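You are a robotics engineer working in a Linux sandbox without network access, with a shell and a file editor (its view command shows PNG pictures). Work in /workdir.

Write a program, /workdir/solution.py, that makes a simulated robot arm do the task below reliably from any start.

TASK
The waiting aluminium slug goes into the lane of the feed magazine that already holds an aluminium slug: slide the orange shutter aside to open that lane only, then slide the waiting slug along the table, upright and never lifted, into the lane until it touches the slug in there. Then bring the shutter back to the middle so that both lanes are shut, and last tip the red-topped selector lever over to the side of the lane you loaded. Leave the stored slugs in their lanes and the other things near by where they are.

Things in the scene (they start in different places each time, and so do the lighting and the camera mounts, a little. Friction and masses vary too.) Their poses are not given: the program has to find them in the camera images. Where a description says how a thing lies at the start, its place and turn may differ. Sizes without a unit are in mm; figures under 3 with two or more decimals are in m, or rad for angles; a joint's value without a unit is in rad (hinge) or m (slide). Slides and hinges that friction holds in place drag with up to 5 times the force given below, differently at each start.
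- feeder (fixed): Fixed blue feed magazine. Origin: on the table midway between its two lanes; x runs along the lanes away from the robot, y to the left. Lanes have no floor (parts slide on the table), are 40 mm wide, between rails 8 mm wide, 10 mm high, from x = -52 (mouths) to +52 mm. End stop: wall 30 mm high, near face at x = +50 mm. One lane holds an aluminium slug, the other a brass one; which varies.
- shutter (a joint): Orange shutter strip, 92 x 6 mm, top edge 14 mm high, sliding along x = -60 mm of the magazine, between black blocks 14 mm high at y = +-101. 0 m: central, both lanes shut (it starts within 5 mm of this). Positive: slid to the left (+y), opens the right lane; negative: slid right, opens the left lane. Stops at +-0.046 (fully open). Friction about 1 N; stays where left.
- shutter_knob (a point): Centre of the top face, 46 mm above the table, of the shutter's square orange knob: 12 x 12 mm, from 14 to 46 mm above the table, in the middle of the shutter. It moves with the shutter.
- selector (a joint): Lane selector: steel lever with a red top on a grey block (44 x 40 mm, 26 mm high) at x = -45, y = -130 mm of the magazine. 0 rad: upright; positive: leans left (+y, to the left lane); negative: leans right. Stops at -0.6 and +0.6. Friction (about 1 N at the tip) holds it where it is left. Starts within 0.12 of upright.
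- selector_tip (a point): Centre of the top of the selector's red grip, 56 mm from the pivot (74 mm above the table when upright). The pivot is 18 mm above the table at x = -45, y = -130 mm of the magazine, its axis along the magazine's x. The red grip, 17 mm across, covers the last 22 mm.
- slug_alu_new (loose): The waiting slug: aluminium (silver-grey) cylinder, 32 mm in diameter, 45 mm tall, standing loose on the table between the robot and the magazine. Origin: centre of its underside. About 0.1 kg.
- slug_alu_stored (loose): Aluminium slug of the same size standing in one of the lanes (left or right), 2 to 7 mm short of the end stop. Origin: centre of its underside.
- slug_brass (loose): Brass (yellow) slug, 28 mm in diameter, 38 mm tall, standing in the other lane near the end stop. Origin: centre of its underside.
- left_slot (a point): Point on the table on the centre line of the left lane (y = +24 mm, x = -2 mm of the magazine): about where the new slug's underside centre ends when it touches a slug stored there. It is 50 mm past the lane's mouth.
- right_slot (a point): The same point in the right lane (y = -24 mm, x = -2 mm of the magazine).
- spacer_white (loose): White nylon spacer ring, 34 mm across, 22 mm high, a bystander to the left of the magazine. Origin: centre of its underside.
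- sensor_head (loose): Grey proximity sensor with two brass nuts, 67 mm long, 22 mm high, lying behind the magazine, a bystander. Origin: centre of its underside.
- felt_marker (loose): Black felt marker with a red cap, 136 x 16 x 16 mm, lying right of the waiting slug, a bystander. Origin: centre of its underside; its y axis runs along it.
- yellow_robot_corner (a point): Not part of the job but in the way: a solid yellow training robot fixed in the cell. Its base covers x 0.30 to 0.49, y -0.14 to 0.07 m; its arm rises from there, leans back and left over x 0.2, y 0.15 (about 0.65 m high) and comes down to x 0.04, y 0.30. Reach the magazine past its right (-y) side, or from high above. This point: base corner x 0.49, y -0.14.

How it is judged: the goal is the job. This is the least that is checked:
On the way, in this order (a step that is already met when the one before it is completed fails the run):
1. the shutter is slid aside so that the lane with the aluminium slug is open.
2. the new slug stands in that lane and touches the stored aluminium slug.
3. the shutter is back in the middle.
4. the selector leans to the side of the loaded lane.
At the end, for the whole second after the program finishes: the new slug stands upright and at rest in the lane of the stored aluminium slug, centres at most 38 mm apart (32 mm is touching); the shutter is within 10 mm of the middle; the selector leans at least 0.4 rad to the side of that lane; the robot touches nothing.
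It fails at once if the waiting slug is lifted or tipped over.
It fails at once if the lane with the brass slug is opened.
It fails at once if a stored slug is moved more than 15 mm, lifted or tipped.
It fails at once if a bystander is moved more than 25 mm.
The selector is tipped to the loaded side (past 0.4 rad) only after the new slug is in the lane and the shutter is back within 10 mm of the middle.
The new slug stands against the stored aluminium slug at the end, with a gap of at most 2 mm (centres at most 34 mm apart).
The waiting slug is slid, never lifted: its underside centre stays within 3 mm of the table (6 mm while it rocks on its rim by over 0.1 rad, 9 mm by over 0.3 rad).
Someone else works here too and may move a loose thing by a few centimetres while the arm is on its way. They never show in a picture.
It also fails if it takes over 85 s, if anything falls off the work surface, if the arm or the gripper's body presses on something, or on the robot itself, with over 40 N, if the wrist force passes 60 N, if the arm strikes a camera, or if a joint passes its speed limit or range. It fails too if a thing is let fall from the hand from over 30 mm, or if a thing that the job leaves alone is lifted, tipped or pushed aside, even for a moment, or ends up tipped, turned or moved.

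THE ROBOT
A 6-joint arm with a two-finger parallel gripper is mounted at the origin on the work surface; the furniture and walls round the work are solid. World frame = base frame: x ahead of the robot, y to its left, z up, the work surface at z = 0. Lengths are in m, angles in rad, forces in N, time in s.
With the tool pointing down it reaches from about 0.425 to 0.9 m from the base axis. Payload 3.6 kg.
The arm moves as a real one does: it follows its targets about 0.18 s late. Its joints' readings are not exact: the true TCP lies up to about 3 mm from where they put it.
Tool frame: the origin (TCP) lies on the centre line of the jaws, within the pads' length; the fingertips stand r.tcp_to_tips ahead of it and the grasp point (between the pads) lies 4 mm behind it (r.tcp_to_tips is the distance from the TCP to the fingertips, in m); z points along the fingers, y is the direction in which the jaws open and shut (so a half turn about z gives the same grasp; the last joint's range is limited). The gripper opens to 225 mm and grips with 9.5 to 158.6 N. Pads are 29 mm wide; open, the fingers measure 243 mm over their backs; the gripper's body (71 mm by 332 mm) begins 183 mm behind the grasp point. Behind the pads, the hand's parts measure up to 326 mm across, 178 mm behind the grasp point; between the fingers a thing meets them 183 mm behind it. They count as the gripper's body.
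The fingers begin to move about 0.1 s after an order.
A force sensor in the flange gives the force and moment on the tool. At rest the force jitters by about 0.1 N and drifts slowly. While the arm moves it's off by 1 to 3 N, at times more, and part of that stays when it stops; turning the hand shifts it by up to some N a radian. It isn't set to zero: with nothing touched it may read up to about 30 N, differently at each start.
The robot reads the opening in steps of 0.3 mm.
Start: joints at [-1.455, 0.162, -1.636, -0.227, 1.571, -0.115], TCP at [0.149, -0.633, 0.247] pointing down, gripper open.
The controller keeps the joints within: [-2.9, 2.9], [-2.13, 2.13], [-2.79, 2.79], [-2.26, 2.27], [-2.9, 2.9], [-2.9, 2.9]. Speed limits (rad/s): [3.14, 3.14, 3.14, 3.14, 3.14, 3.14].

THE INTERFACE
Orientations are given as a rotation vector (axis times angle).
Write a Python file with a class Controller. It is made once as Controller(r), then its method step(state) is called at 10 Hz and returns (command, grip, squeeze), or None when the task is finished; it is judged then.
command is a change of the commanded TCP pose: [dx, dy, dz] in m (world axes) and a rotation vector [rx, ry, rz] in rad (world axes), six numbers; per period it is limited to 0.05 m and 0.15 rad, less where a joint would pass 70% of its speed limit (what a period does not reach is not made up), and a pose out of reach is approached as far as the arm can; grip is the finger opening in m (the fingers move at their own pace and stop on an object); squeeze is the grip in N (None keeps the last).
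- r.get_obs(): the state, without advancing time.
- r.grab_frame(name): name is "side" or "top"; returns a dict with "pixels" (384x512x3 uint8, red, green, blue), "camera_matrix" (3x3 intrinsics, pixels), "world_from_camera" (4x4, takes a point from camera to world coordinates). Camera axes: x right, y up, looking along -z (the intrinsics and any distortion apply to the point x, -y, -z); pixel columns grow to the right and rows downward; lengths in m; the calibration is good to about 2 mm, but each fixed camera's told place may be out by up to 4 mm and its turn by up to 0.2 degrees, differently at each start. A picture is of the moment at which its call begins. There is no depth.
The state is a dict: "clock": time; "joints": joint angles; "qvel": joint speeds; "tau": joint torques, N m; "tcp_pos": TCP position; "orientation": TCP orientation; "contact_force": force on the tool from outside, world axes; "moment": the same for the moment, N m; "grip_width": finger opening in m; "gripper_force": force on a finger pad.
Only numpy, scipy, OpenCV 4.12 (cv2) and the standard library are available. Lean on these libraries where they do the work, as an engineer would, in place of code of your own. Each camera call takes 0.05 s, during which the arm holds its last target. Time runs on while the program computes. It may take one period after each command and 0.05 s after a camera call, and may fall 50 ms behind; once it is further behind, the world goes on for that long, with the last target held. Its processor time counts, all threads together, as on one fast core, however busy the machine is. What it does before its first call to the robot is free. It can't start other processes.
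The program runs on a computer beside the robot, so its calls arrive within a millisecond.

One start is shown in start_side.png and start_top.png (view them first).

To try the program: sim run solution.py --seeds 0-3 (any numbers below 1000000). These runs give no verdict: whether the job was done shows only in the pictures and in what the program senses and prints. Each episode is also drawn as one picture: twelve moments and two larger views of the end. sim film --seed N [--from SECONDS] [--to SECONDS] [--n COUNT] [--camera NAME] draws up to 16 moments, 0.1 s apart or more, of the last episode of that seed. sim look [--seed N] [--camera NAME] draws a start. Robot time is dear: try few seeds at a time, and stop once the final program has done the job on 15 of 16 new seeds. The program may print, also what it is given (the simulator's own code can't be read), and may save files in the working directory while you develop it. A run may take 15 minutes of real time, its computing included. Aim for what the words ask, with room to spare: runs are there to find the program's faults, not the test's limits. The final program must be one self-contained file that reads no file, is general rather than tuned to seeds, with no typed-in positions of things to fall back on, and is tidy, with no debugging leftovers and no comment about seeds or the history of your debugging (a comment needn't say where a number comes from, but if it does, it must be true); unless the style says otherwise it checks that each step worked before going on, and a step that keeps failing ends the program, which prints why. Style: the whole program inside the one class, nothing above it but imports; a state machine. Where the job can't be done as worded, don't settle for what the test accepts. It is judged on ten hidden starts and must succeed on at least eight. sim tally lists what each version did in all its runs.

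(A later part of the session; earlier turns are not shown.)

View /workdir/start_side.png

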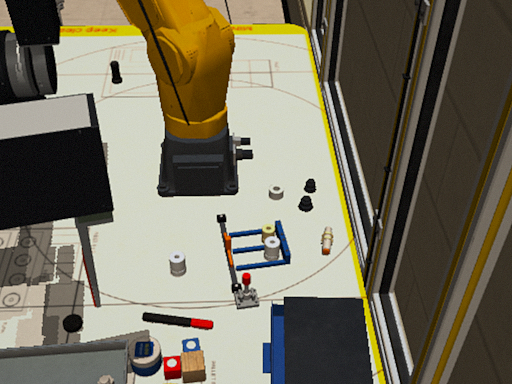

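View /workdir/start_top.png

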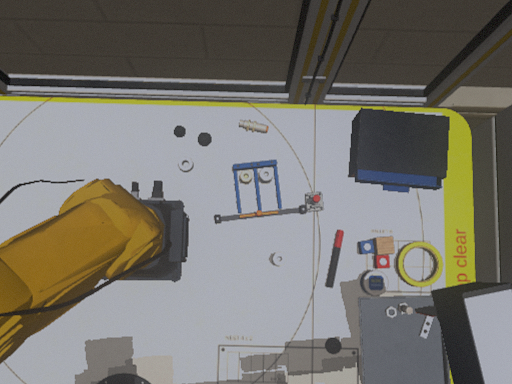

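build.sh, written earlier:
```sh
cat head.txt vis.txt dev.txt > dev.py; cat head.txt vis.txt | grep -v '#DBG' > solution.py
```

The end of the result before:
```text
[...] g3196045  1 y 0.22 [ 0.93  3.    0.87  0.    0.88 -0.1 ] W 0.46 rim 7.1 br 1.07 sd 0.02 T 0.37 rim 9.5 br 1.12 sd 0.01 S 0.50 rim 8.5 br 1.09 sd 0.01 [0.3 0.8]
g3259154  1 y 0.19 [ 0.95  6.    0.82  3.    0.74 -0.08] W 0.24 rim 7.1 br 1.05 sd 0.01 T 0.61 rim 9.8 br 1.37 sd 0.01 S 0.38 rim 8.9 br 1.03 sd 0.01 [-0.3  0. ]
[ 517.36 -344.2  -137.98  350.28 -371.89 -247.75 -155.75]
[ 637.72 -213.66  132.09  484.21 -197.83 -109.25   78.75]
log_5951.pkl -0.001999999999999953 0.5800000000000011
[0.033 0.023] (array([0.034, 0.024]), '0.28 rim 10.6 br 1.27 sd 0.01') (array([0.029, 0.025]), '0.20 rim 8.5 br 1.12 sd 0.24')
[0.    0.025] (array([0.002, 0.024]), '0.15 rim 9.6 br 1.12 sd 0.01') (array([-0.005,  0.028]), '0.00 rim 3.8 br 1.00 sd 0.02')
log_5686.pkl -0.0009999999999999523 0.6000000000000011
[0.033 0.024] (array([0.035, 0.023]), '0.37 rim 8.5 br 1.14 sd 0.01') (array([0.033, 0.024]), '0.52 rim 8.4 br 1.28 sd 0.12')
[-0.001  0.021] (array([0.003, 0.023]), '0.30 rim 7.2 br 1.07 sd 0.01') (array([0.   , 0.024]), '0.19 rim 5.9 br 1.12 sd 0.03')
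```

```bash
cd /workdir && cat vis.txt; cat all.py; cat fp.py u.py
```

```bash
cd /workdir && cat head.txt; cat build.sh
```

```text
    # ------------------------------------------------------------------ vision

    def _view(self, camera):
        """A picture averaged over a few frames, with the projection that belongs to it."""
        frames = [self.r.grab_frame(camera) for _ in range(3)]
        pose = frames[0]["world_from_camera"].copy()
        pose[:2, 3] += self.camera_shift[camera]
        projection = frames[0]["camera_matrix"] @ np.diag([1, -1, -1]) @ np.linalg.inv(pose)[:3]
        pixels = np.mean([f["pixels"] for f in frames], axis=0, dtype=np.float32)
        return pixels, projection

    @staticmethod
    def _project(projection, points):
        q = points @ projection[:, :3].T + projection[:, 3]
        return q[..., :2] / q[..., 2:]

    def _plan_view(self, view, pose, window, height):
        """A window of a level plane redrawn at 1 mm a pixel; rows run along x, columns along y."""
        (x0, x1), (y0, y1) = window
        grid = np.stack(np.meshgrid(np.arange(x0, x1, 0.001), np.arange(y0, y1, 0.001), indexing="ij"), -1)
        points = np.dstack([self._to_world(grid, pose), np.full(grid.shape[:2], height)])
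        where = self._project(view[1], points).astype(np.float32)
        return cv2.remap(view[0], where, None, cv2.INTER_CUBIC, borderMode=cv2.BORDER_REPLICATE), grid

    @staticmethod
    def _colour(pixels, name):
        """How strongly each pixel has the named colour, from 0 to 1."""
        r, g, b = np.moveaxis(pixels, -1, 0)
        excess, least = {"blue": (b - r, 0.09), "orange": (r - b, 0.14), "red": (r - 1.3 * g, 0.09)}[name]
        strength = np.clip((excess / (r + g + b + 30) - least) / 0.14, 0, 1)
        if name == "orange":
            # Its share of green tells orange from the red of the pads and the lever.
            strength *= np.interp((g - b) / (np.abs(r - b) + 1), (0.20, 0.27), (0, 1))
        return strength

    def _overlap(self, view, colour, solids, pose):
        """Correlation between a coloured mask and the outline of convex solids on the magazine."""
        outlines = [self._project(view[1], np.c_[self._to_world(s[:, :2], pose), s[:, 2]]) for s in solids]
        corners = np.vstack(outlines)
        low = np.maximum(np.floor(corners.min(0)).astype(int) - 3, 0)
        high = np.ceil(corners.max(0)).astype(int) + 4
        seen = colour[low[1]:high[1], low[0]:high[0]]
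        if not seen.any():
            return 0.0
        fine = 6
        canvas = np.zeros((seen.shape[0] * fine, seen.shape[1] * fine), np.uint8)
        for outline in outlines:
            hull = cv2.convexHull(np.round(((outline - low + 0.5) * fine - 0.5) * 16).astype(np.int32))
            cv2.fillConvexPoly(canvas, hull, 255, shift=4)
        drawn = cv2.resize(canvas, seen.shape[::-1], interpolation=cv2.INTER_AREA).astype(np.float32)
        # Things of the same colour further than two pixels away are left out of it.
        seen = seen * (cv2.dilate(drawn, np.ones((5, 5), np.uint8)) > 0)
        return float((drawn * seen).sum() / (np.linalg.norm(drawn) * np.linalg.norm(seen) + 1e-6))

    def _find_magazine(self, view):
        """The magazine's x, y and heading from its blue rails and end stop, or None."""
        plan, grid = self._plan_view(view, np.zeros(3), self.WORK_AREA, 0.01)
        blue = self._colour(plan, "blue")
        offsets = np.stack(np.meshgrid(*[np.arange(-75, 76) * 0.001] * 2, indexing="ij"), -1)
        matches = []
        for heading in np.arange(-0.5, 0.51, 0.05):
            x, y = np.moveaxis(offsets @ self._turn(heading), -1, 0)
            solid = (abs(y) < 0.004) | (abs(y) > 0.044) | (x > self.END_STOP_X)
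            shape = (solid & (x > -0.052) & (x < 0.062) & (abs(y) < 0.052)).astype(np.float32)
            _, score, _, (column, row) = cv2.minMaxLoc(cv2.matchTemplate(blue, shape - shape.mean(), cv2.TM_CCORR))
            matches.append((score, *grid[row + 75, column + 75], heading))
        guess = np.array(max(matches)[1:])
        solids = [self._box((-0.052, 0.052), (y - 0.004, y + 0.004), (0, 0.01)) for y in (-0.048, 0, 0.048)]
        solids.append(self._box((0.05, 0.06), (-0.052, 0.052), (0, 0.03)))
        blue = self._colour(view[0], "blue")
        simplex = guess + np.vstack([np.zeros(3), np.diag([0.003, 0.003, 0.03])])
        fit = optimize.minimize(lambda pose: -self._overlap(view, blue, solids, pose), guess, method="Nelder-Mead",
                                options={"initial_simplex": simplex, "xatol": 2e-4, "fatol": 1e-3})
        return fit.x if -fit.fun > 0.65 else None

    def _find_slug(self, view, window):
        """The centre of an aluminium slug's top in a window of the magazine's frame, or None."""
        border = 24
        plan, grid = self._plan_view(view, self.magazine, np.array(window) + [-border / 1000, border / 1000],
                                     self.SLUG_HEIGHT)
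        grey = cv2.GaussianBlur(plan.mean(-1), (0, 0), 1.2)
        grey /= np.median(grey)
        # The bore is a dark spot inside a ring that is as bright as the table all the way round.
        ring = cv2.erode(grey, cv2.circle(np.zeros((19, 19), np.uint8), (9, 9), 9, 1))
        contrast = np.where(ring > 0.88, ring - grey, 0)[border:-border, border:-border]
        bore = np.array(np.unravel_index(contrast.argmax(), contrast.shape)) + border
        if contrast.max() < 0.07:
            return None
        # Shade in the bore pulls the spot off centre, so the rim has the last word.
        angles = np.linspace(0, 2 * np.pi, 48, endpoint=False)
        spokes = np.c_[np.cos(angles), np.sin(angles)]
        steps = np.arange(-4, 4.1, 0.25)
        centres = bore + np.array(list(itertools.product(steps, steps)))

        def circle(radius):
            where = (centres[:, None] + radius * spokes)[..., ::-1].astype(np.float32)
            return cv2.remap(plan, where, None, cv2.INTER_LINEAR)

        rim = np.sqrt(np.linalg.norm(circle(14.3) - circle(17.3), axis=-1)).mean(1)
        top_face = circle(11)[rim.argmax()].mean(-1)
        evenly_lit = top_face.std() < 0.06 * top_face.mean()
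        return grid[0, 0] + centres[rim.argmax()] * 0.001 if evenly_lit and rim.max() > 4.5 else None

    def _bore(self, view, slug):
        """The middle of a slug's dark bore. Unlike the rim's, it is not shifted by a neighbouring slug."""
        plan, grid = self._plan_view(view, self.magazine, self._around(slug, 0.0095), self.SLUG_HEIGHT)
        grey, inside = plan.mean(-1), np.linalg.norm(grid - slug, axis=-1) < 0.0085
        darkness = np.maximum(np.median(grey[~inside]) - grey[inside], 0) + 1e-6
        return np.average(grid[inside], axis=0, weights=darkness)

    def _yellowness(self, view, y):
        """Colour of the top of the slug that is stored in a lane."""
        plan, _ = self._plan_view(view, self.magazine, ((0.022, 0.040), (y - 0.009, y + 0.009)), 0.04)
        r, g, b = np.moveaxis(plan, -1, 0)
        return np.median((r + g - 2 * b) / (r + g + b))

    def _best_fit(self, view, colour, shape_at, values):
        """The joint value at which a coloured part best fits the picture, or None."""
        mask = self._colour(view[0], colour)
        # The parts are thin, so the magazine's pose is given a little slack along the lanes.
        poses = [self.magazine + slack * self._axis(0) for slack in (-0.0025, 0, 0.0025)]
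        scores = [max(self._overlap(view, mask, solids, pose) for pose in poses) for solids in map(shape_at, values)]
        return values[np.argmax(scores)] if max(scores) > 0.6 else None

    def _find_shutter(self, view):
        def shutter(y):
            return [self._box((-0.063, -0.057), (y - 0.046, y + 0.046), (0.002, 0.014)),
                    self._box((-0.066, -0.054), (y - 0.006, y + 0.006), (0.014, 0.046))]

        return self._best_fit(view, "orange", shutter, np.arange(-0.054, 0.0541, 0.001))

    def _find_selector(self, view, most):
        angles = np.linspace(0, 2 * np.pi, 12, endpoint=False)
        grip = np.array([(0.0085 * np.cos(a), 0.0085 * np.sin(a), z) for a in angles for z in (0.034, 0.056)])

        def selector(lean):
            return [Rotation.from_rotvec([-lean, 0, 0]).apply(grip) + self.PIVOT]

        return self._best_fit(view, "red", selector, np.arange(-most, most + 0.01, 0.02))
from u import *
import solution,dry,glob,itertools
exec(open('fp.py').read().split('def show')[0])
np.set_printoptions(precision=2,suppress=True,linewidth=220);Ms=[]
def sc(c,fn,*a):
    c._best_fit=lambda v,col,sh,vals:max((c._overlap(v,m,sh(x),c.magazine+k*c._axis(0)),x*(1000 if col=='orange' else 1)) for m in [c._colour(v[0],col)] for x in vals for k in (-.0025,0,.0025))
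    o=fn(*a);del c._best_fit;return o
for f in sorted(glob.glob('data/*')):
    F=pickle.load(open(f,'rb'));r=dry.Rb();it=iter(range(999));r.grab_frame=lambda n:F[n][next(it)%4]
    c=solution.Controller(r)
    while c.state=='survey': c.step(r.get_obs())
    if c.state=='failed': print(f,'FAILED');continue
    s,t=c._view('side'),c._view('top');p=c._find_new_slug(s);Ms.append(np.r_[c.magazine,c._to_world(p),p])
    w=c._around((.03,c.lane_y),.016);q=c._find_slug(t,c._around(p,.01))
    print(f[5:13],'%2d'%c.side,'y %.2f'%abs(c._yellowness(t,.024)-c._yellowness(t,-.024)),np.array([sc(c,c._find_shutter,s),sc(c,c._find_shutter,t),sc(c,c._find_selector,t,.3)]).ravel(),'W',feat(c,s,c.WAITING_AREA)[1],'T',feat(c,t,w)[1],'S',feat(c,s,w)[1],None if q is None else ((p-q)*1000).round(1))
print(np.min(Ms,0)*1000,np.max(Ms,0)*1000,sep='\n')
from u import *
import solution,dry,itertools,glob
def feat(c,v,w,skip=None):
    p,g=c._plan_view(v,c.magazine,np.array(w)+[-.024,.024],.045);grey=cv2.GaussianBlur(p.mean(-1),(0,0),1.2)
    E=cv2.erode(grey,cv2.circle(np.zeros((23,23),np.uint8),(11,11),9,1));C=(E-grey)/np.median(grey)
    if skip is not None: C[np.linalg.norm(g-skip,axis=-1)<.025]=0
    b=np.array(np.unravel_index(C[24:-24,24:-24].argmax(),C[24:-24,24:-24].shape))+24
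    a=np.linspace(0,2*np.pi,48,endpoint=False);sp=np.c_[np.cos(a),np.sin(a)];st=np.arange(-4,4.1,.5);ce=b+np.array(list(itertools.product(st,st)))
    ci=lambda r:cv2.remap(p,(ce[:,None]+r*sp)[...,::-1].astype('float32'),None,1)
    e=np.sqrt(np.linalg.norm(ci(14.3)-ci(17.3),axis=-1)).mean(1);i=e.argmax();ring=ci(11)[i].mean(-1)
    return g[tuple(b)],'%.2f rim %.1f br %.2f sd %.2f'%(C[tuple(b)],e[i],E[tuple(b)]/np.median(grey),ring.std()/ring.mean())
def show(n,c,s):
    p,a=feat(c,s,c.WAITING_AREA);q,b=feat(c,s,c.WAITING_AREA,p);_,d=feat(c,s,((-.12,.1),(.085,.22)));print(n,a,'| other',b,(q*1000).round(),'| spacer',d)
for k in range(14):
    F=load(k);r=dry.Rb();it=iter(range(99));r.grab_frame=lambda n:F[n][next(it)%4]
    c=solution.Controller(r);t,s=c._view('top'),c._view('side');c.magazine=c._find_magazine(t);show(k,c,s)
for f in glob.glob('log_*'):
    L,V,M,side=pickle.load(open(f,'rb'));c.magazine=M;show(f,c,V[3][2]);print('    top new',feat(c,V[-1][2],c._around((0,side*.024),.012))[1])
import pickle,cv2,numpy as np
def load(k): return pickle.load(open(f'data/f{k}.pkl','rb'))
def proj(f,P):
    T=np.linalg.inv(f['world_from_camera']); c=np.asarray(P)@T[:3,:3].T+T[:3,3]
    q=(c*[1,-1,-1])@f['camera_matrix'].T; return q[...,:2]/q[...,2:]
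def ray(f,uv):
    d=np.linalg.solve(f['camera_matrix'],[uv[0],uv[1],1])*[1,-1,-1]; T=f['world_from_camera']; return T[:3,3],T[:3,:3]@d
def tri(f,a,g,b):
    o,d=ray(f,a);p,e=ray(g,b); t=np.linalg.lstsq(np.c_[d,-e],p-o,rcond=None)[0]; return o+t[0]*d,p+t[1]*e
```

```text
import itertools

import cv2
import numpy as np
from scipy import optimize
from scipy.spatial.transform import Rotation


class Controller:
    """Loads the waiting aluminium slug into the lane that already holds one.

    A state machine: each state is a generator that yields one command a period and returns the
    name of the next state. Units are m, rad, N and s. A "point" is in the magazine's frame, a
    "place" in the world's.

    The hand's "attitude" is (heading, pitch, roll). The heading is the direction along the pads, so
    at the magazine's heading the jaws close across a lane. Pitch leans the hand that way and keeps
    the pads vertical; roll leans it to the right of that. The hand leans only as far as it must to
    keep the arm off the yellow robot and the wall.

    The cameras and the arm can disagree by more than a lane's clearance. Feeling the shutter's stop
    measures that disagreement across the lanes, and later moves are corrected for it.
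    """

    PERIOD = 0.1
    TIME_LIMIT = 83.0
    TRIES = 3

    # The fixed cell. The yellow robot's frame is at its shoulder, with x the way that its arm leans.
    WORK_AREA = ((0.36, 0.78), (-0.50, -0.03))
    YELLOW_ROBOT = np.array([0.395, -0.025, 0.33])
    YELLOW_ROBOT_HEADING = 2.4
    WALL_X = 0.732
    AMPLE_CLEARANCE = 0.020

    # The magazine and the parts.
    LANE_Y = 0.024
    END_STOP_X = 0.050
    SHUTTER_X = -0.060
    SHUTTER_TRAVEL = 0.046
    LINE_UP_X = -0.105
    HAND_OVER_X = -0.033
    WAITING_AREA = ((-0.31, -0.075), (-0.19, 0.14))
    PIVOT = np.array([-0.045, -0.130, 0.018])
    SELECTOR_STOP = 0.6
    SELECTOR_RADIUS = 0.0085
    KNOB_WIDTH = 0.012
    KNOB_TOP = 0.046
    SLUG_WIDTH = 0.032
    SLUG_HEIGHT = 0.045

    # The arm and the hand.
    SHOULDER_HEIGHT = 0.280
    UPPER_ARM = 0.4294
    FOREARM = 0.3445
    TOOL_LENGTH = 0.388         # from the fingertips to the axis of the wrist's tube
    WRIST_LENGTH = 0.241
    WRIST_OFFSET = 0.075        # of the tube, to the left of the base's axis
    PAD_WIDTH = 0.029
    FINGER_THICKNESS = 0.009
    KNOB_OPENING = 0.042
    KNOB_PLAY = 0.002
    SLUG_OPENING = 0.070
    SQUEEZE = 9.5
    PINCH = 2.5

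    # Heights of the fingertips above the table; hover and knob heights are for their lowest corner.
    LOOK_OUT_HEIGHT = 0.140
    TRAVEL_HEIGHT = 0.100
    HOP_HEIGHT = 0.064
    HOVER_HEIGHT = 0.052
    SELECTOR_HEIGHT = 0.058
    KNOB_HEIGHT = 0.020
    GRIP_HEIGHT = 0.026
    PUSH_HEIGHT = 0.021

    def __init__(self, r):
        self.r = r
        self.obs = r.get_obs()
        self.states = {
            "survey": self._survey,
            "open shutter": self._open_shutter,
            "grip slug": self._grip_slug,
            "slide slug": self._slide_slug,
            "push slug home": self._push_slug_home,
            "close shutter": self._close_shutter,
            "tip selector": self._tip_selector,
            "inspect": self._inspect,
        }
        self.state = "survey"
        self.activity = self._survey()
        self.failures = dict.fromkeys(self.states, 0)

        # What the arm has been told so far; the target is for the fingertips.
        self.rotation = Rotation.from_rotvec(self.obs["orientation"])
        self.attitude = np.array([self.rotation.as_euler("xyz")[2], 0, 0])
        self.target = self._tip()
        self.opening = self.obs["grip_width"]
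        self.home = self.target, self.attitude
        self.zero_force = self.obs["contact_force"]

        # What has been found out so far.
        self.camera_shift = {"top": np.zeros(2), "side": np.zeros(2)}
        self.correction = np.zeros(2)   # from a place seen to the arm's reading for that place
        self.magazine = None            # x, y and heading, as the cameras see it
        self.side = None                # +1 if the left lane is to be loaded, -1 for the right
        self.lane_y = None
        self.knob_width = None          # as the jaws measured it
        self.slug = None
        self.shutter = None
        self.selector = None

    def step(self, state):
        self.obs = state
        if state["clock"] > self.TIME_LIMIT:
            print(f"Stopped in state '{self.state}': out of time.")
            return None
        while self.state in self.states:
            try:
                return next(self.activity), self.opening, self.SQUEEZE
            except StopIteration as finished:
                self.state = finished.value
                if self.state in self.states:
                    self.activity = self.states[self.state]()
        return None

    def _retry(self, reason, state=None):
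        """The state to go on with after a failed check; one that keeps failing ends the program."""
        self.failures[self.state] += 1
        if self.failures[self.state] >= self.TRIES:
            print(f"Stopped in state '{self.state}': {reason}.")
            return "failed"
        print(f"Trying again after state '{self.state}': {reason}.")
        return state or self.state

    # ------------------------------------------------------------------ states

    def _survey(self):
        """Find the magazine and the lane to load, and bring the two cameras into agreement."""
        yield from self._wait(0.1)
        top, side = self._view("top"), self._view("side")
        self.magazine = self._find_magazine(top)
        if self.magazine is None:
            return self._retry("the magazine is not to be seen")
        left, right = self._yellowness(top, self.LANE_Y), self._yellowness(top, -self.LANE_Y)
        if abs(left - right) < 0.03:
            return self._retry("brass and aluminium cannot be told apart")
        self.side = 1 if left < right else -1
        self.lane_y = self.side * self.LANE_Y
        window = self._around((0.030, self.lane_y), 0.016)
        from_top, from_side = self._find_slug(top, window), self._find_slug(side, window)
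        self.shutter, self.selector = self._find_shutter(top), self._find_selector(top, 0.3)
        if any(found is None for found in (from_top, from_side, self.shutter, self.selector)):
            return self._retry("the stored slug, the shutter or the selector is not to be seen")
        # The cameras meet part way; the slanting side camera is trusted less in y.
        apart = self._to_world(from_side) - self._to_world(from_top)
        self.camera_shift["top"] = apart * [0.5, 0.3]
        self.camera_shift["side"] = self.camera_shift["top"] - apart
        self.magazine[:2] += self.camera_shift["top"]
        return "open shutter"

    def _open_shutter(self):
        """Slide the shutter to its stop, which also shows the arm where the lanes are."""
        stop = np.array([self.SHUTTER_X, -self.side * self.SHUTTER_TRAVEL])
        if not (yield from self._take_knob()):
            return self._retry("the knob was not gripped")
        yield from self._move(self._knob_place(stop[1] + self.side * 0.008, self.attitude), speed=0.04, limit=18)
        felt = yield from self._feel(-self.side * self._axis(1), 0.022, 10)
        offset = self._knob_offset(stop)
        print('offset',offset) #DBG
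        yield from self._let_go(self.KNOB_OPENING)
        if not (yield from self._shutter_is_at(stop[1])) or not felt or np.linalg.norm(offset) > 0.014:
            return self._retry("the shutter did not reach its stop")
        self.correction = offset
        return "grip slug"

    def _grip_slug(self):
        """Take a fresh look, as the slug may have been moved, and pinch it."""
        self.slug = yield from self._look(self._find_new_slug)
        print('slug',self.slug) #DBG
        if self.slug is None:
            return self._retry("the waiting slug is not to be seen")
        if self.slug[0] > -0.070:
            return "push slug home"
        route = [self._place(point, self.GRIP_HEIGHT) for point in (self.slug, *self._way_to_lane(self.slug))]
        # Shoulder and elbow stick when they change direction, and the hand dips by millimetres.
        # A short level run-up, inwards or outwards as the slide will start, gets that over first.
        outwards = np.r_[route[0][:2], 0] / np.linalg.norm(route[0][:2])
        start = route[0] - np.copysign(0.010, (route[1] - route[0]) @ outwards) * outwards
        self.opening = self.SLUG_OPENING
        if not (yield from self._come_down(start, self._grip_attitude([start, *route]))):
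            yield from self._rise()
            return self._retry("the fingers met something on the way down")
        yield from self._move(route[0], speed=0.03, limit=8)
        width = yield from self._close(self.SLUG_WIDTH)
        if abs(width - self.SLUG_WIDTH) > 0.0015:
            yield from self._let_go(self.SLUG_OPENING)
            return self._retry("the slug was not gripped squarely")
        self.opening = width - 0.0005
        yield from self._wait(0.2)
        for _ in range(15):
            if abs(self.obs["gripper_force"] - self.PINCH) < 1:
                break
            self._pinch()
            yield from self._wait(0.1)
        return "slide slug"

    def _slide_slug(self):
        """Line the slug up with the lane and slide it on for as far as the hand has room."""
        free = True
        for point in self._way_to_lane(self.slug):
            free = free and (yield from self._slide(point, 0.06))
        onward = np.arange(self.LINE_UP_X, self.HAND_OVER_X + 0.001, 0.004)[1:]
        room = self._clearance([self._place((x, self.lane_y), self.target[2]) for x in onward], [self.attitude])[0]
        onward = onward[np.minimum.accumulate(room) > 0.015]
        if free and onward.size:
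            end = (onward[-1], self.lane_y)
            if np.isclose(self.magazine[2] - self.attitude[0], np.pi / 2):
                # The rear pad can simply push, which leaves the slug free to follow the rails.
                self.opening = self.SLUG_WIDTH + 0.0015
                yield from self._wait(0.2)
                free = yield from self._move(self._place(end, self.target[2]), speed=0.03, limit=8)
            else:
                free = yield from self._slide(end, 0.03)
        self.slug = self._hand_point()
        print('handover',self.slug,self.attitude-[self.magazine[2],0,0]) #DBG
        yield from self._let_go(self.SLUG_WIDTH + 0.010, self.HOP_HEIGHT)
        if not free:
            yield from self._rise()
            return self._retry("the slug jammed or slipped out", "grip slug")
        return "push slug home"

    def _push_slug_home(self):
        """Push the slug with the closed fingertips until the stored slug and the end stop resist."""
        home_x = self.END_STOP_X - 1.5 * self.SLUG_WIDTH
        attitude, behind = self._push_attitude(self.slug[0] - 0.010, home_x + 0.005)

        def pushing_place(x):
            return self._place((x - behind, self.lane_y), self.PUSH_HEIGHT)

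        self.opening = 0.0
        if not (yield from self._come_down(pushing_place(self.slug[0] - 0.010), attitude)):
            yield from self._rise()
            return self._retry("the fingers met something behind the slug", "grip slug")
        near = pushing_place(max(home_x - 0.012, self.slug[0] - 0.010))
        free = yield from self._move(near, speed=0.03, limit=6)
        self.zero_force = self.obs["contact_force"]
        felt = free and (yield from self._feel(self._axis(0), 0.024, 2.5, 0.003))
        past = self._hand_point()[0] + behind - home_x
        print('push',felt,past,attitude-[self.magazine[2],0,0]) #DBG
        yield from self._move(self.target - 0.012 * self._axis(0), speed=0.06)
        yield from self._rise()
        if not felt or abs(past) > 0.010:
            return self._retry("the slug did not come up against the stored one", "grip slug")
        return "close shutter"

    def _close_shutter(self):
        """Bring the shutter back to the middle."""
        if not (yield from self._take_knob()):
            return self._retry("the knob was not gripped")
        middle = self._knob_place(-np.copysign(self.KNOB_PLAY / 2, self.shutter), self.attitude)
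        yield from self._move(middle, speed=0.04, limit=18)
        yield from self._let_go(self.KNOB_OPENING)
        if not (yield from self._shutter_is_at(0)):
            return self._retry("the shutter is not in the middle")
        return "tip selector"

    def _tip_selector(self):
        """Push the lever over to its stop with the back of the closed fingers; the inspection checks it."""
        def pushing_place(lean, gap):
            reach = (self.SELECTOR_HEIGHT - self.PIVOT[2]) * np.tan(lean) - self.SELECTOR_RADIUS / np.cos(lean)
            y = self.PIVOT[1] + self.side * (reach - self.FINGER_THICKNESS - gap)
            return self._place((self.PIVOT[0], y), self.SELECTOR_HEIGHT)

        self.opening = 0.0
        start = pushing_place(min(self.side * self.selector, 0), 0.014)
        attitudes = [(self.magazine[2], 0, roll) for roll in np.arange(0, 0.26, 0.05)]
        room = self._clearance([start, pushing_place(self.SELECTOR_STOP, 0)], attitudes).min(1)
        yield from self._travel(start, self._choose(attitudes, room))
        self.zero_force = self.obs["contact_force"]
        if not (yield from self._move(start, speed=0.06, limit=8)):
            yield from self._rise()
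            return self._retry("something is in the way beside the selector")
        direction = self.side * self._axis(1)
        yield from self._move(pushing_place(self.SELECTOR_STOP, 0.003), speed=0.03, limit=15)
        yield from self._feel(direction, 0.014, 11)
        yield from self._move(self.target - 0.014 * direction, speed=0.06)
        return "inspect"

    def _inspect(self):
        """Draw back out of the top camera's way and check the whole job."""
        yield from self._travel(*self.home)
        top = self._view("top")
        shutter, selector = self._find_shutter(top), self._find_selector(top, 0.66)
        stored = self._find_slug(top, self._around((0.032, self.lane_y), 0.010))
        new = self._find_slug(top, self._around((0.0, self.lane_y), 0.012))
        if any(found is None for found in (shutter, selector, stored, new)):
            return self._retry("the shutter, the selector or a loaded slug is not to be seen")
        self.shutter, self.selector = shutter, selector
        apart = np.linalg.norm(self._bore(top, stored) - self._bore(top, new))
        if apart > self.SLUG_WIDTH + 0.002:
            return self._retry(f"the slugs' centres are seen {apart * 1000:.1f} mm apart")
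        if abs(shutter) > 0.007:
            return self._retry("the shutter is not in the middle", "close shutter")
        if self.side * selector < 0.48:
            return self._retry("the selector does not lean far enough", "tip selector")
        print(f"Done: {'left' if self.side > 0 else 'right'} lane loaded, slugs' centres {apart * 1000:.1f} mm apart, "
              f"shutter at {shutter * 1000:.0f} mm, selector at {selector:.2f} rad.")
        return "done"

    # ------------------------------------------------------------------ shared steps and checks
< truncated lines 312-379 >
...take the slug to the front of the lane, clear of the shutter."""
        back_away = [(self.LINE_UP_X, slug[1])] if slug[0] > self.LINE_UP_X + 0.005 else []
        return back_away + [(self.LINE_UP_X, self.lane_y)]

    def _knob_place(self, y, attitude):
        """Where the fingertips go to hold the knob, high enough for the open fingers to clear the strip."""
        height = self.KNOB_HEIGHT + max(self._droop(attitude, self.KNOB_OPENING), 0.005)
        middle = self._place((self.SHUTTER_X, y), (self.KNOB_TOP + height) / 2)
        along_tool = self._frame(attitude)[:, 2]
        return middle + along_tool * (height - middle[2]) / along_tool[2]

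    def _knob_attitude(self):
        """Clear over the shutter's travel. Jaws square to it measure its stop best, so skew is a last resort."""
        options = sorted(self._box((0, -0.15, -0.3), (0, -0.06, 0.06, -0.12), np.arange(0, 0.41, 0.05)),
                         key=lambda option: abs(option).sum())
        attitudes = np.array(options) + [self.magazine[2], 0, 0]
        travel = [self._place((self.SHUTTER_X, y), height) for y in (self.shutter, -self.side * self.SHUTTER_TRAVEL, 0)
                  for height in (self.KNOB_HEIGHT + 0.005, self.HOP_HEIGHT)]
        room = np.minimum(self._clearance(travel, attitudes).min(1), self.AMPLE_CLEARANCE)
        return self._choose(attitudes, room - 0.03 * (self.magazine[2] - attitudes[:, 0]))

    def _grip_attitude(self, places):
        """For gripping and lining up: jaws along the lane, unless a finger would come down on the knob."""
        attitudes = [(self.magazine[2] - np.pi / 2 + turn, pitch, 0)
                     for turn in sorted(np.arange(-0.6, 1.6, 0.15), key=abs) for pitch in np.arange(0, 0.41, 0.04)]
        knob = self._place((self.SHUTTER_X, self.shutter), self.GRIP_HEIGHT)
        to_knob = np.array([(knob - np.array(places[:2]))[:, :2] @ self._turn(a[0]) for a in attitudes])
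        fingers = np.array([self.PAD_WIDTH / 2, self.SLUG_OPENING / 2 + self.FINGER_THICKNESS])
        beside_knob = self._box_distance(to_knob, -fingers, fingers).min(1)
        return self._choose(attitudes, np.minimum(self._clearance(places, attitudes).min(1), beside_knob))

    def _push_attitude(self, from_x, to_x):
        """Push with a finger's back or with both fingers' edges, whichever has room.

        The hand leans back a little, so that only the fingertips touch and the slugs are pushed low.
        Also gives how far the fingertips' middle is then behind the slug's.
        """
        heading, leans = self.magazine[2], np.arange(0, 0.41, 0.04)
        options = [((heading - np.pi / 2, lean, 0.05), self.FINGER_THICKNESS) for lean in leans]
        options += [((heading, -0.04, lean), self.PAD_WIDTH / 2) for lean in leans]
        options = [(*attitude, reach + self.SLUG_WIDTH / 2) for attitude, reach in options]
        room = [self._clearance([self._place((x - option[3], self.lane_y), self.PUSH_HEIGHT)
                                 for x in np.linspace(from_x, to_x, 4)], [option[:3]]).min() for option in options]
        best = self._choose(options, room)
        return best[:3], best[3]

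    def _detour(self, goal, attitude):
        """How far to bow a move out sideways so that the turning hand keeps clear on the way."""
        shares = np.linspace(0.1, 0.9, 9)[:, None]
        attitudes = self.attitude + shares * (attitude - self.attitude)
        line = self.target + shares * (goal - self.target)
        bows = sorted(self._box((0, -0.02, -0.04, -0.06), (0, -0.025, -0.05), (0,)), key=np.linalg.norm)
        room = [self._clearance(line + 4 * shares * (1 - shares) * bow, attitudes).diagonal().min() for bow in bows]
        return self._choose(bows, room)

    def _choose(self, options, room):
        """The first option with ample room, or else the one with the most."""
        return np.array(options[np.argmax(np.minimum(room, self.AMPLE_CLEARANCE))])

    def _clearance(self, places, attitudes):
        """How far arm and hand stay from the yellow robot and the wall, by attitude and place."""
        tips = np.array(places)[None, :, None]
        frames = self._frame(attitudes)
        along_tool = frames[:, None, None, :, 2]

        # The joints' places: the wrist's tube is square to the tool, in the plane that the arm swings.
        wrist = tips + self.TOOL_LENGTH * along_tool
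        x, y = wrist[..., 0], wrist[..., 1]
        swing = np.arctan2(y, x) - np.arcsin(self.WRIST_OFFSET / np.hypot(x, y))
        up = np.array([0, 0, 1.0])
        ahead = np.stack([np.cos(swing), np.sin(swing), 0 * swing], -1)
        left = np.cross(up, ahead)
        along_tube = np.cross(left, along_tool)
        along_tube /= np.linalg.norm(along_tube, axis=-1, keepdims=True)
        tube_root = wrist - self.WRIST_LENGTH * along_tube
        reach, rise = (tube_root * ahead).sum(-1, keepdims=True), tube_root[..., 2:] - self.SHOULDER_HEIGHT
        span = np.hypot(reach, rise)
        cosine = (self.UPPER_ARM ** 2 + span ** 2 - self.FOREARM ** 2) / (2 * self.UPPER_ARM * span)
        lean = np.arctan2(reach, rise) - np.arccos(np.clip(cosine, -1, 1))
        elbow = self.SHOULDER_HEIGHT * up + self.UPPER_ARM * (np.sin(lean) * ahead + np.cos(lean) * up)

        # Points on the tube's axis, and on the housings' rims, the upper arm's edge and the hand's body.
        tube = wrist - np.linspace(0, self.WRIST_LENGTH - 0.03, 12)[:, None] * along_tube
        angles = np.linspace(0, 2 * np.pi, 16, endpoint=False)[:, None]
        ring = np.cos(angles) * ahead + np.sin(angles) * up
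        rims = [tube_root + 0.050 * ring + offset * left for offset in (0.008, -0.03, -0.07)]
        rims += [elbow + 0.055 * ring + offset * left for offset in (0.157, 0.125)]
        edge = elbow + 0.122 * left + 0.04 * ahead
        edge = edge - np.linspace(0.05, 0.25, 6)[:, None] * (np.sin(lean) * ahead + np.cos(lean) * up)
        body = self._box((-0.0355, 0.0355), np.linspace(-0.166, 0.166, 13), (0.19, 0.25, 0.31))
        body = tips + (body @ frames.transpose(0, 2, 1))[:, None]
        return np.min([self._robot_distance(tube).min(2) - 0.042,
                       self._robot_distance(np.concatenate([*rims, edge, body], 2)).min(2),
                       self.WALL_X - body[..., 0].max(2),
                       self.WALL_X - (wrist + 0.05 * along_tool)[..., 0, 0] - 0.036], axis=0)

    def _robot_distance(self, places):
        """To the yellow robot, taken as a column, a shoulder, a leaning upper arm and an elbow."""
        local = (places - self.YELLOW_ROBOT) @ Rotation.from_euler("z", self.YELLOW_ROBOT_HEADING).as_matrix()
        leaning = local @ Rotation.from_euler("y", -np.pi / 4).as_matrix()
        about_elbow = np.stack([np.hypot(leaning[..., 0] - 0.31, leaning[..., 2]), leaning[..., 1]], -1)
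        return np.min([np.maximum(np.hypot(local[..., 0], local[..., 1]) - 0.085, local[..., 2]),
                       self._box_distance(local, (-0.07, -0.078, -0.08), (0.065, 0.078, 0.055)),
                       self._box_distance(leaning, (0, -0.048, -0.06), (0.31, 0.048, 0.07)),
                       self._box_distance(leaning, (0.15, -0.068, -0.06), (0.31, 0.068, 0.06)),
                       self._box_distance(about_elbow, (-0.078, -0.07), (0.078, 0.07))], axis=0)

    # ------------------------------------------------------------------ geometry

    @staticmethod
    def _turn(angle):
        c, s = np.cos(angle), np.sin(angle)
        return np.array([[c, -s], [s, c]])

    @staticmethod
    def _frame(attitude):
        """The hand's axes as columns: along the pads, across the jaws, and up along the fingers."""
        return Rotation.from_euler("ZYX", attitude).as_matrix()

    def _droop(self, attitude, opening):
        """How far the lowest corner of a leaning hand's fingers is below the fingertips' middle."""
        return np.abs(self._frame(attitude)[2, :2]) @ [self.PAD_WIDTH / 2, opening / 2 + self.FINGER_THICKNESS]

    @staticmethod
    def _box(x, y, z):
        return np.array(list(itertools.product(x, y, z)))

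    @staticmethod
    def _box_distance(points, low, high):
        outside = np.maximum(low - points, points - high)
        return np.linalg.norm(np.maximum(outside, 0), axis=-1) + np.minimum(outside.max(-1), 0)

    @staticmethod
    def _around(point, reach):
        return [(value - reach, value + reach) for value in point]

    def _to_world(self, xy, pose=None):
        pose = self.magazine if pose is None else pose
        return np.asarray(xy) @ self._turn(pose[2]).T + pose[:2]

    def _to_magazine(self, xy):
        return (np.asarray(xy) - self.magazine[:2]) @ self._turn(self.magazine[2])

    def _axis(self, index):
        """One of the magazine's level axes in the world."""
        return np.r_[self._turn(self.magazine[2])[:, index], 0]

    def _place(self, point, height):
        """Where to send the fingertips for a point of the magazine's frame."""
        return np.r_[self._to_world(point) + self.correction, height]

    def _hand_point(self):
        return self._to_magazine(self._tip()[:2] - self.correction)

    # ------------------------------------------------------------------ motion

    def _tip(self):
        return self.obs["tcp_pos"] + Rotation.from_rotvec(self.obs["orientation"]).apply([0, 0, self.r.tcp_to_tips])

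    def _force(self):
        return self.obs["contact_force"] - self.zero_force

    def _command(self, target, attitude=None):
        """The change of TCP pose that takes the fingertips' target and the attitude to new values."""
        attitude = self.attitude if attitude is None else attitude
        rotation = Rotation.from_euler("ZYX", attitude + [0, 0, np.pi])
        tips = [0, 0, self.r.tcp_to_tips]
        shift = target - rotation.apply(tips) - (self.target - self.rotation.apply(tips))
        turn = (rotation * self.rotation.inv()).as_rotvec()
        self.target, self.attitude, self.rotation = target, attitude, rotation
        return np.r_[shift, turn]

    def _wait(self, seconds):
        for _ in range(round(seconds / self.PERIOD)):
            yield np.zeros(6)

    def _ramp(self, seconds):
        """The shares of a move that are done after each period: easing in and out, then settling."""
        steps = np.convolve(np.ones(max(int(np.ceil(seconds / self.PERIOD)), 1)), np.hanning(6)[1:-1])
        return np.r_[np.cumsum(steps) / steps.sum(), 1, 1, 1]

    def _move(self, goal, attitude=None, speed=0.35, limit=np.inf, bow=np.zeros(3)):
        """Move in a straight or bowed line; a force over the limit halts the arm and gives False."""
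        start, first = self.target, self.attitude
        turn = np.zeros(3) if attitude is None else attitude - first
        length = np.linalg.norm(goal - start) + 3 * np.linalg.norm(bow)
        for share in self._ramp(max(length / speed, np.linalg.norm(turn * [1, 2, 2]) / 1.2)):
            if np.linalg.norm(self._force()) > limit:
                yield self._command(self._tip())
                return False
            yield self._command(start + share * (goal - start) + 4 * share * (1 - share) * bow, first + share * turn)
        return True

    def _rise(self, height=TRAVEL_HEIGHT):
        if self.target[2] < height - 0.001:
            yield from self._move(np.r_[self.target[:2], height], speed=0.2)

    def _travel(self, goal, attitude):
        """Go to above a place at the travel height, or higher; a short hop stays at its height."""
        above = np.r_[goal[:2], max(goal[2], self.TRAVEL_HEIGHT)]
        if np.linalg.norm(goal[:2] - self.target[:2]) < 0.05 and self.target[2] >= self.HOP_HEIGHT - 0.001:
            above[2] = max(goal[2], self.target[2])
        else:
            yield from self._rise()
        yield from self._move(above, attitude, bow=self._detour(above, attitude))

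    def _come_down(self, goal, attitude):
        """Go to a place from above, slowly past the tops of slugs and knob; False if something is met."""
        yield from self._travel(goal, attitude)
        yield from self._move(np.r_[goal[:2], self.HOVER_HEIGHT + self._droop(attitude, self.opening)], speed=0.2)
        self.zero_force = self.obs["contact_force"]
        while self.target[2] > self.SLUG_HEIGHT - 0.006:
            if np.linalg.norm(self._force()) > 6:
                return False
            yield self._command(self.target - [0, 0, 0.0014])
        return (yield from self._move(goal, speed=0.04, limit=8))

    def _feel(self, direction, distance, force, speed=0.005):
        """Creep in a direction until something resists with the force; False if nothing does."""
        start = self.target
        while (self.target - start) @ direction < distance:
            resistance = -self._force() @ direction
            # The wrist's reading wanders while the arm moves, so a finger must confirm a small force.
            if resistance > force + 3 or (resistance > force and self.obs["gripper_force"] > force / 4):
                yield self._command(self.target - 2 * speed * self.PERIOD * direction)
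                yield from self._wait(0.2)
                return True
            yield self._command(self.target + speed * self.PERIOD * direction)
        return False

    def _slide(self, point, speed):
        """Slide the pinched slug to a point; False if it jams or slips out."""
        start, lowest = self.target[:2], self._tip()[2]
        way = self._place(point, 0)[:2] - start
        for share in self._ramp(np.linalg.norm(way) / speed):
            if np.linalg.norm(self._force()[:2]) > 12 or self.obs["gripper_force"] < 0.1 * self.PINCH:
                yield self._command(self._tip())
                return False
            # To keep the slug on the table the hand sinks a little on the way, and more if it has crept up.
            place = start + share * way
            lowest = min(lowest, self._tip()[2])
            sink = 0.012 * np.linalg.norm(place - self.target[:2]) + 0.6 * max(self._tip()[2] - lowest - 0.0001, 0)
            self._pinch()
            yield self._command(np.r_[place, max(self.target[2] - sink, self.GRIP_HEIGHT - 0.006)])
        return True

    def _pinch(self):
        """Trim the opening towards a grip so light that the slug slips before it is pressed hard."""
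        self.opening += 2e-5 * (self.obs["gripper_force"] - self.PINCH)

    def _close(self, width):
        """Close gently on a thing of about this width and give the width reached."""
        while self.opening > width - 0.006:
            self.opening -= 0.004
            yield from self._wait(0.1)
        self.opening = 0.0
        yield from self._wait(0.3)
        return self.obs["grip_width"]

    def _let_go(self, opening, height=TRAVEL_HEIGHT):
        self.opening = opening
        yield from self._wait(0.4)
        yield from self._rise(height)

cat head.txt vis.txt dev.txt > dev.py; cat head.txt vis.txt | grep -v '#DBG' > solution.py
```

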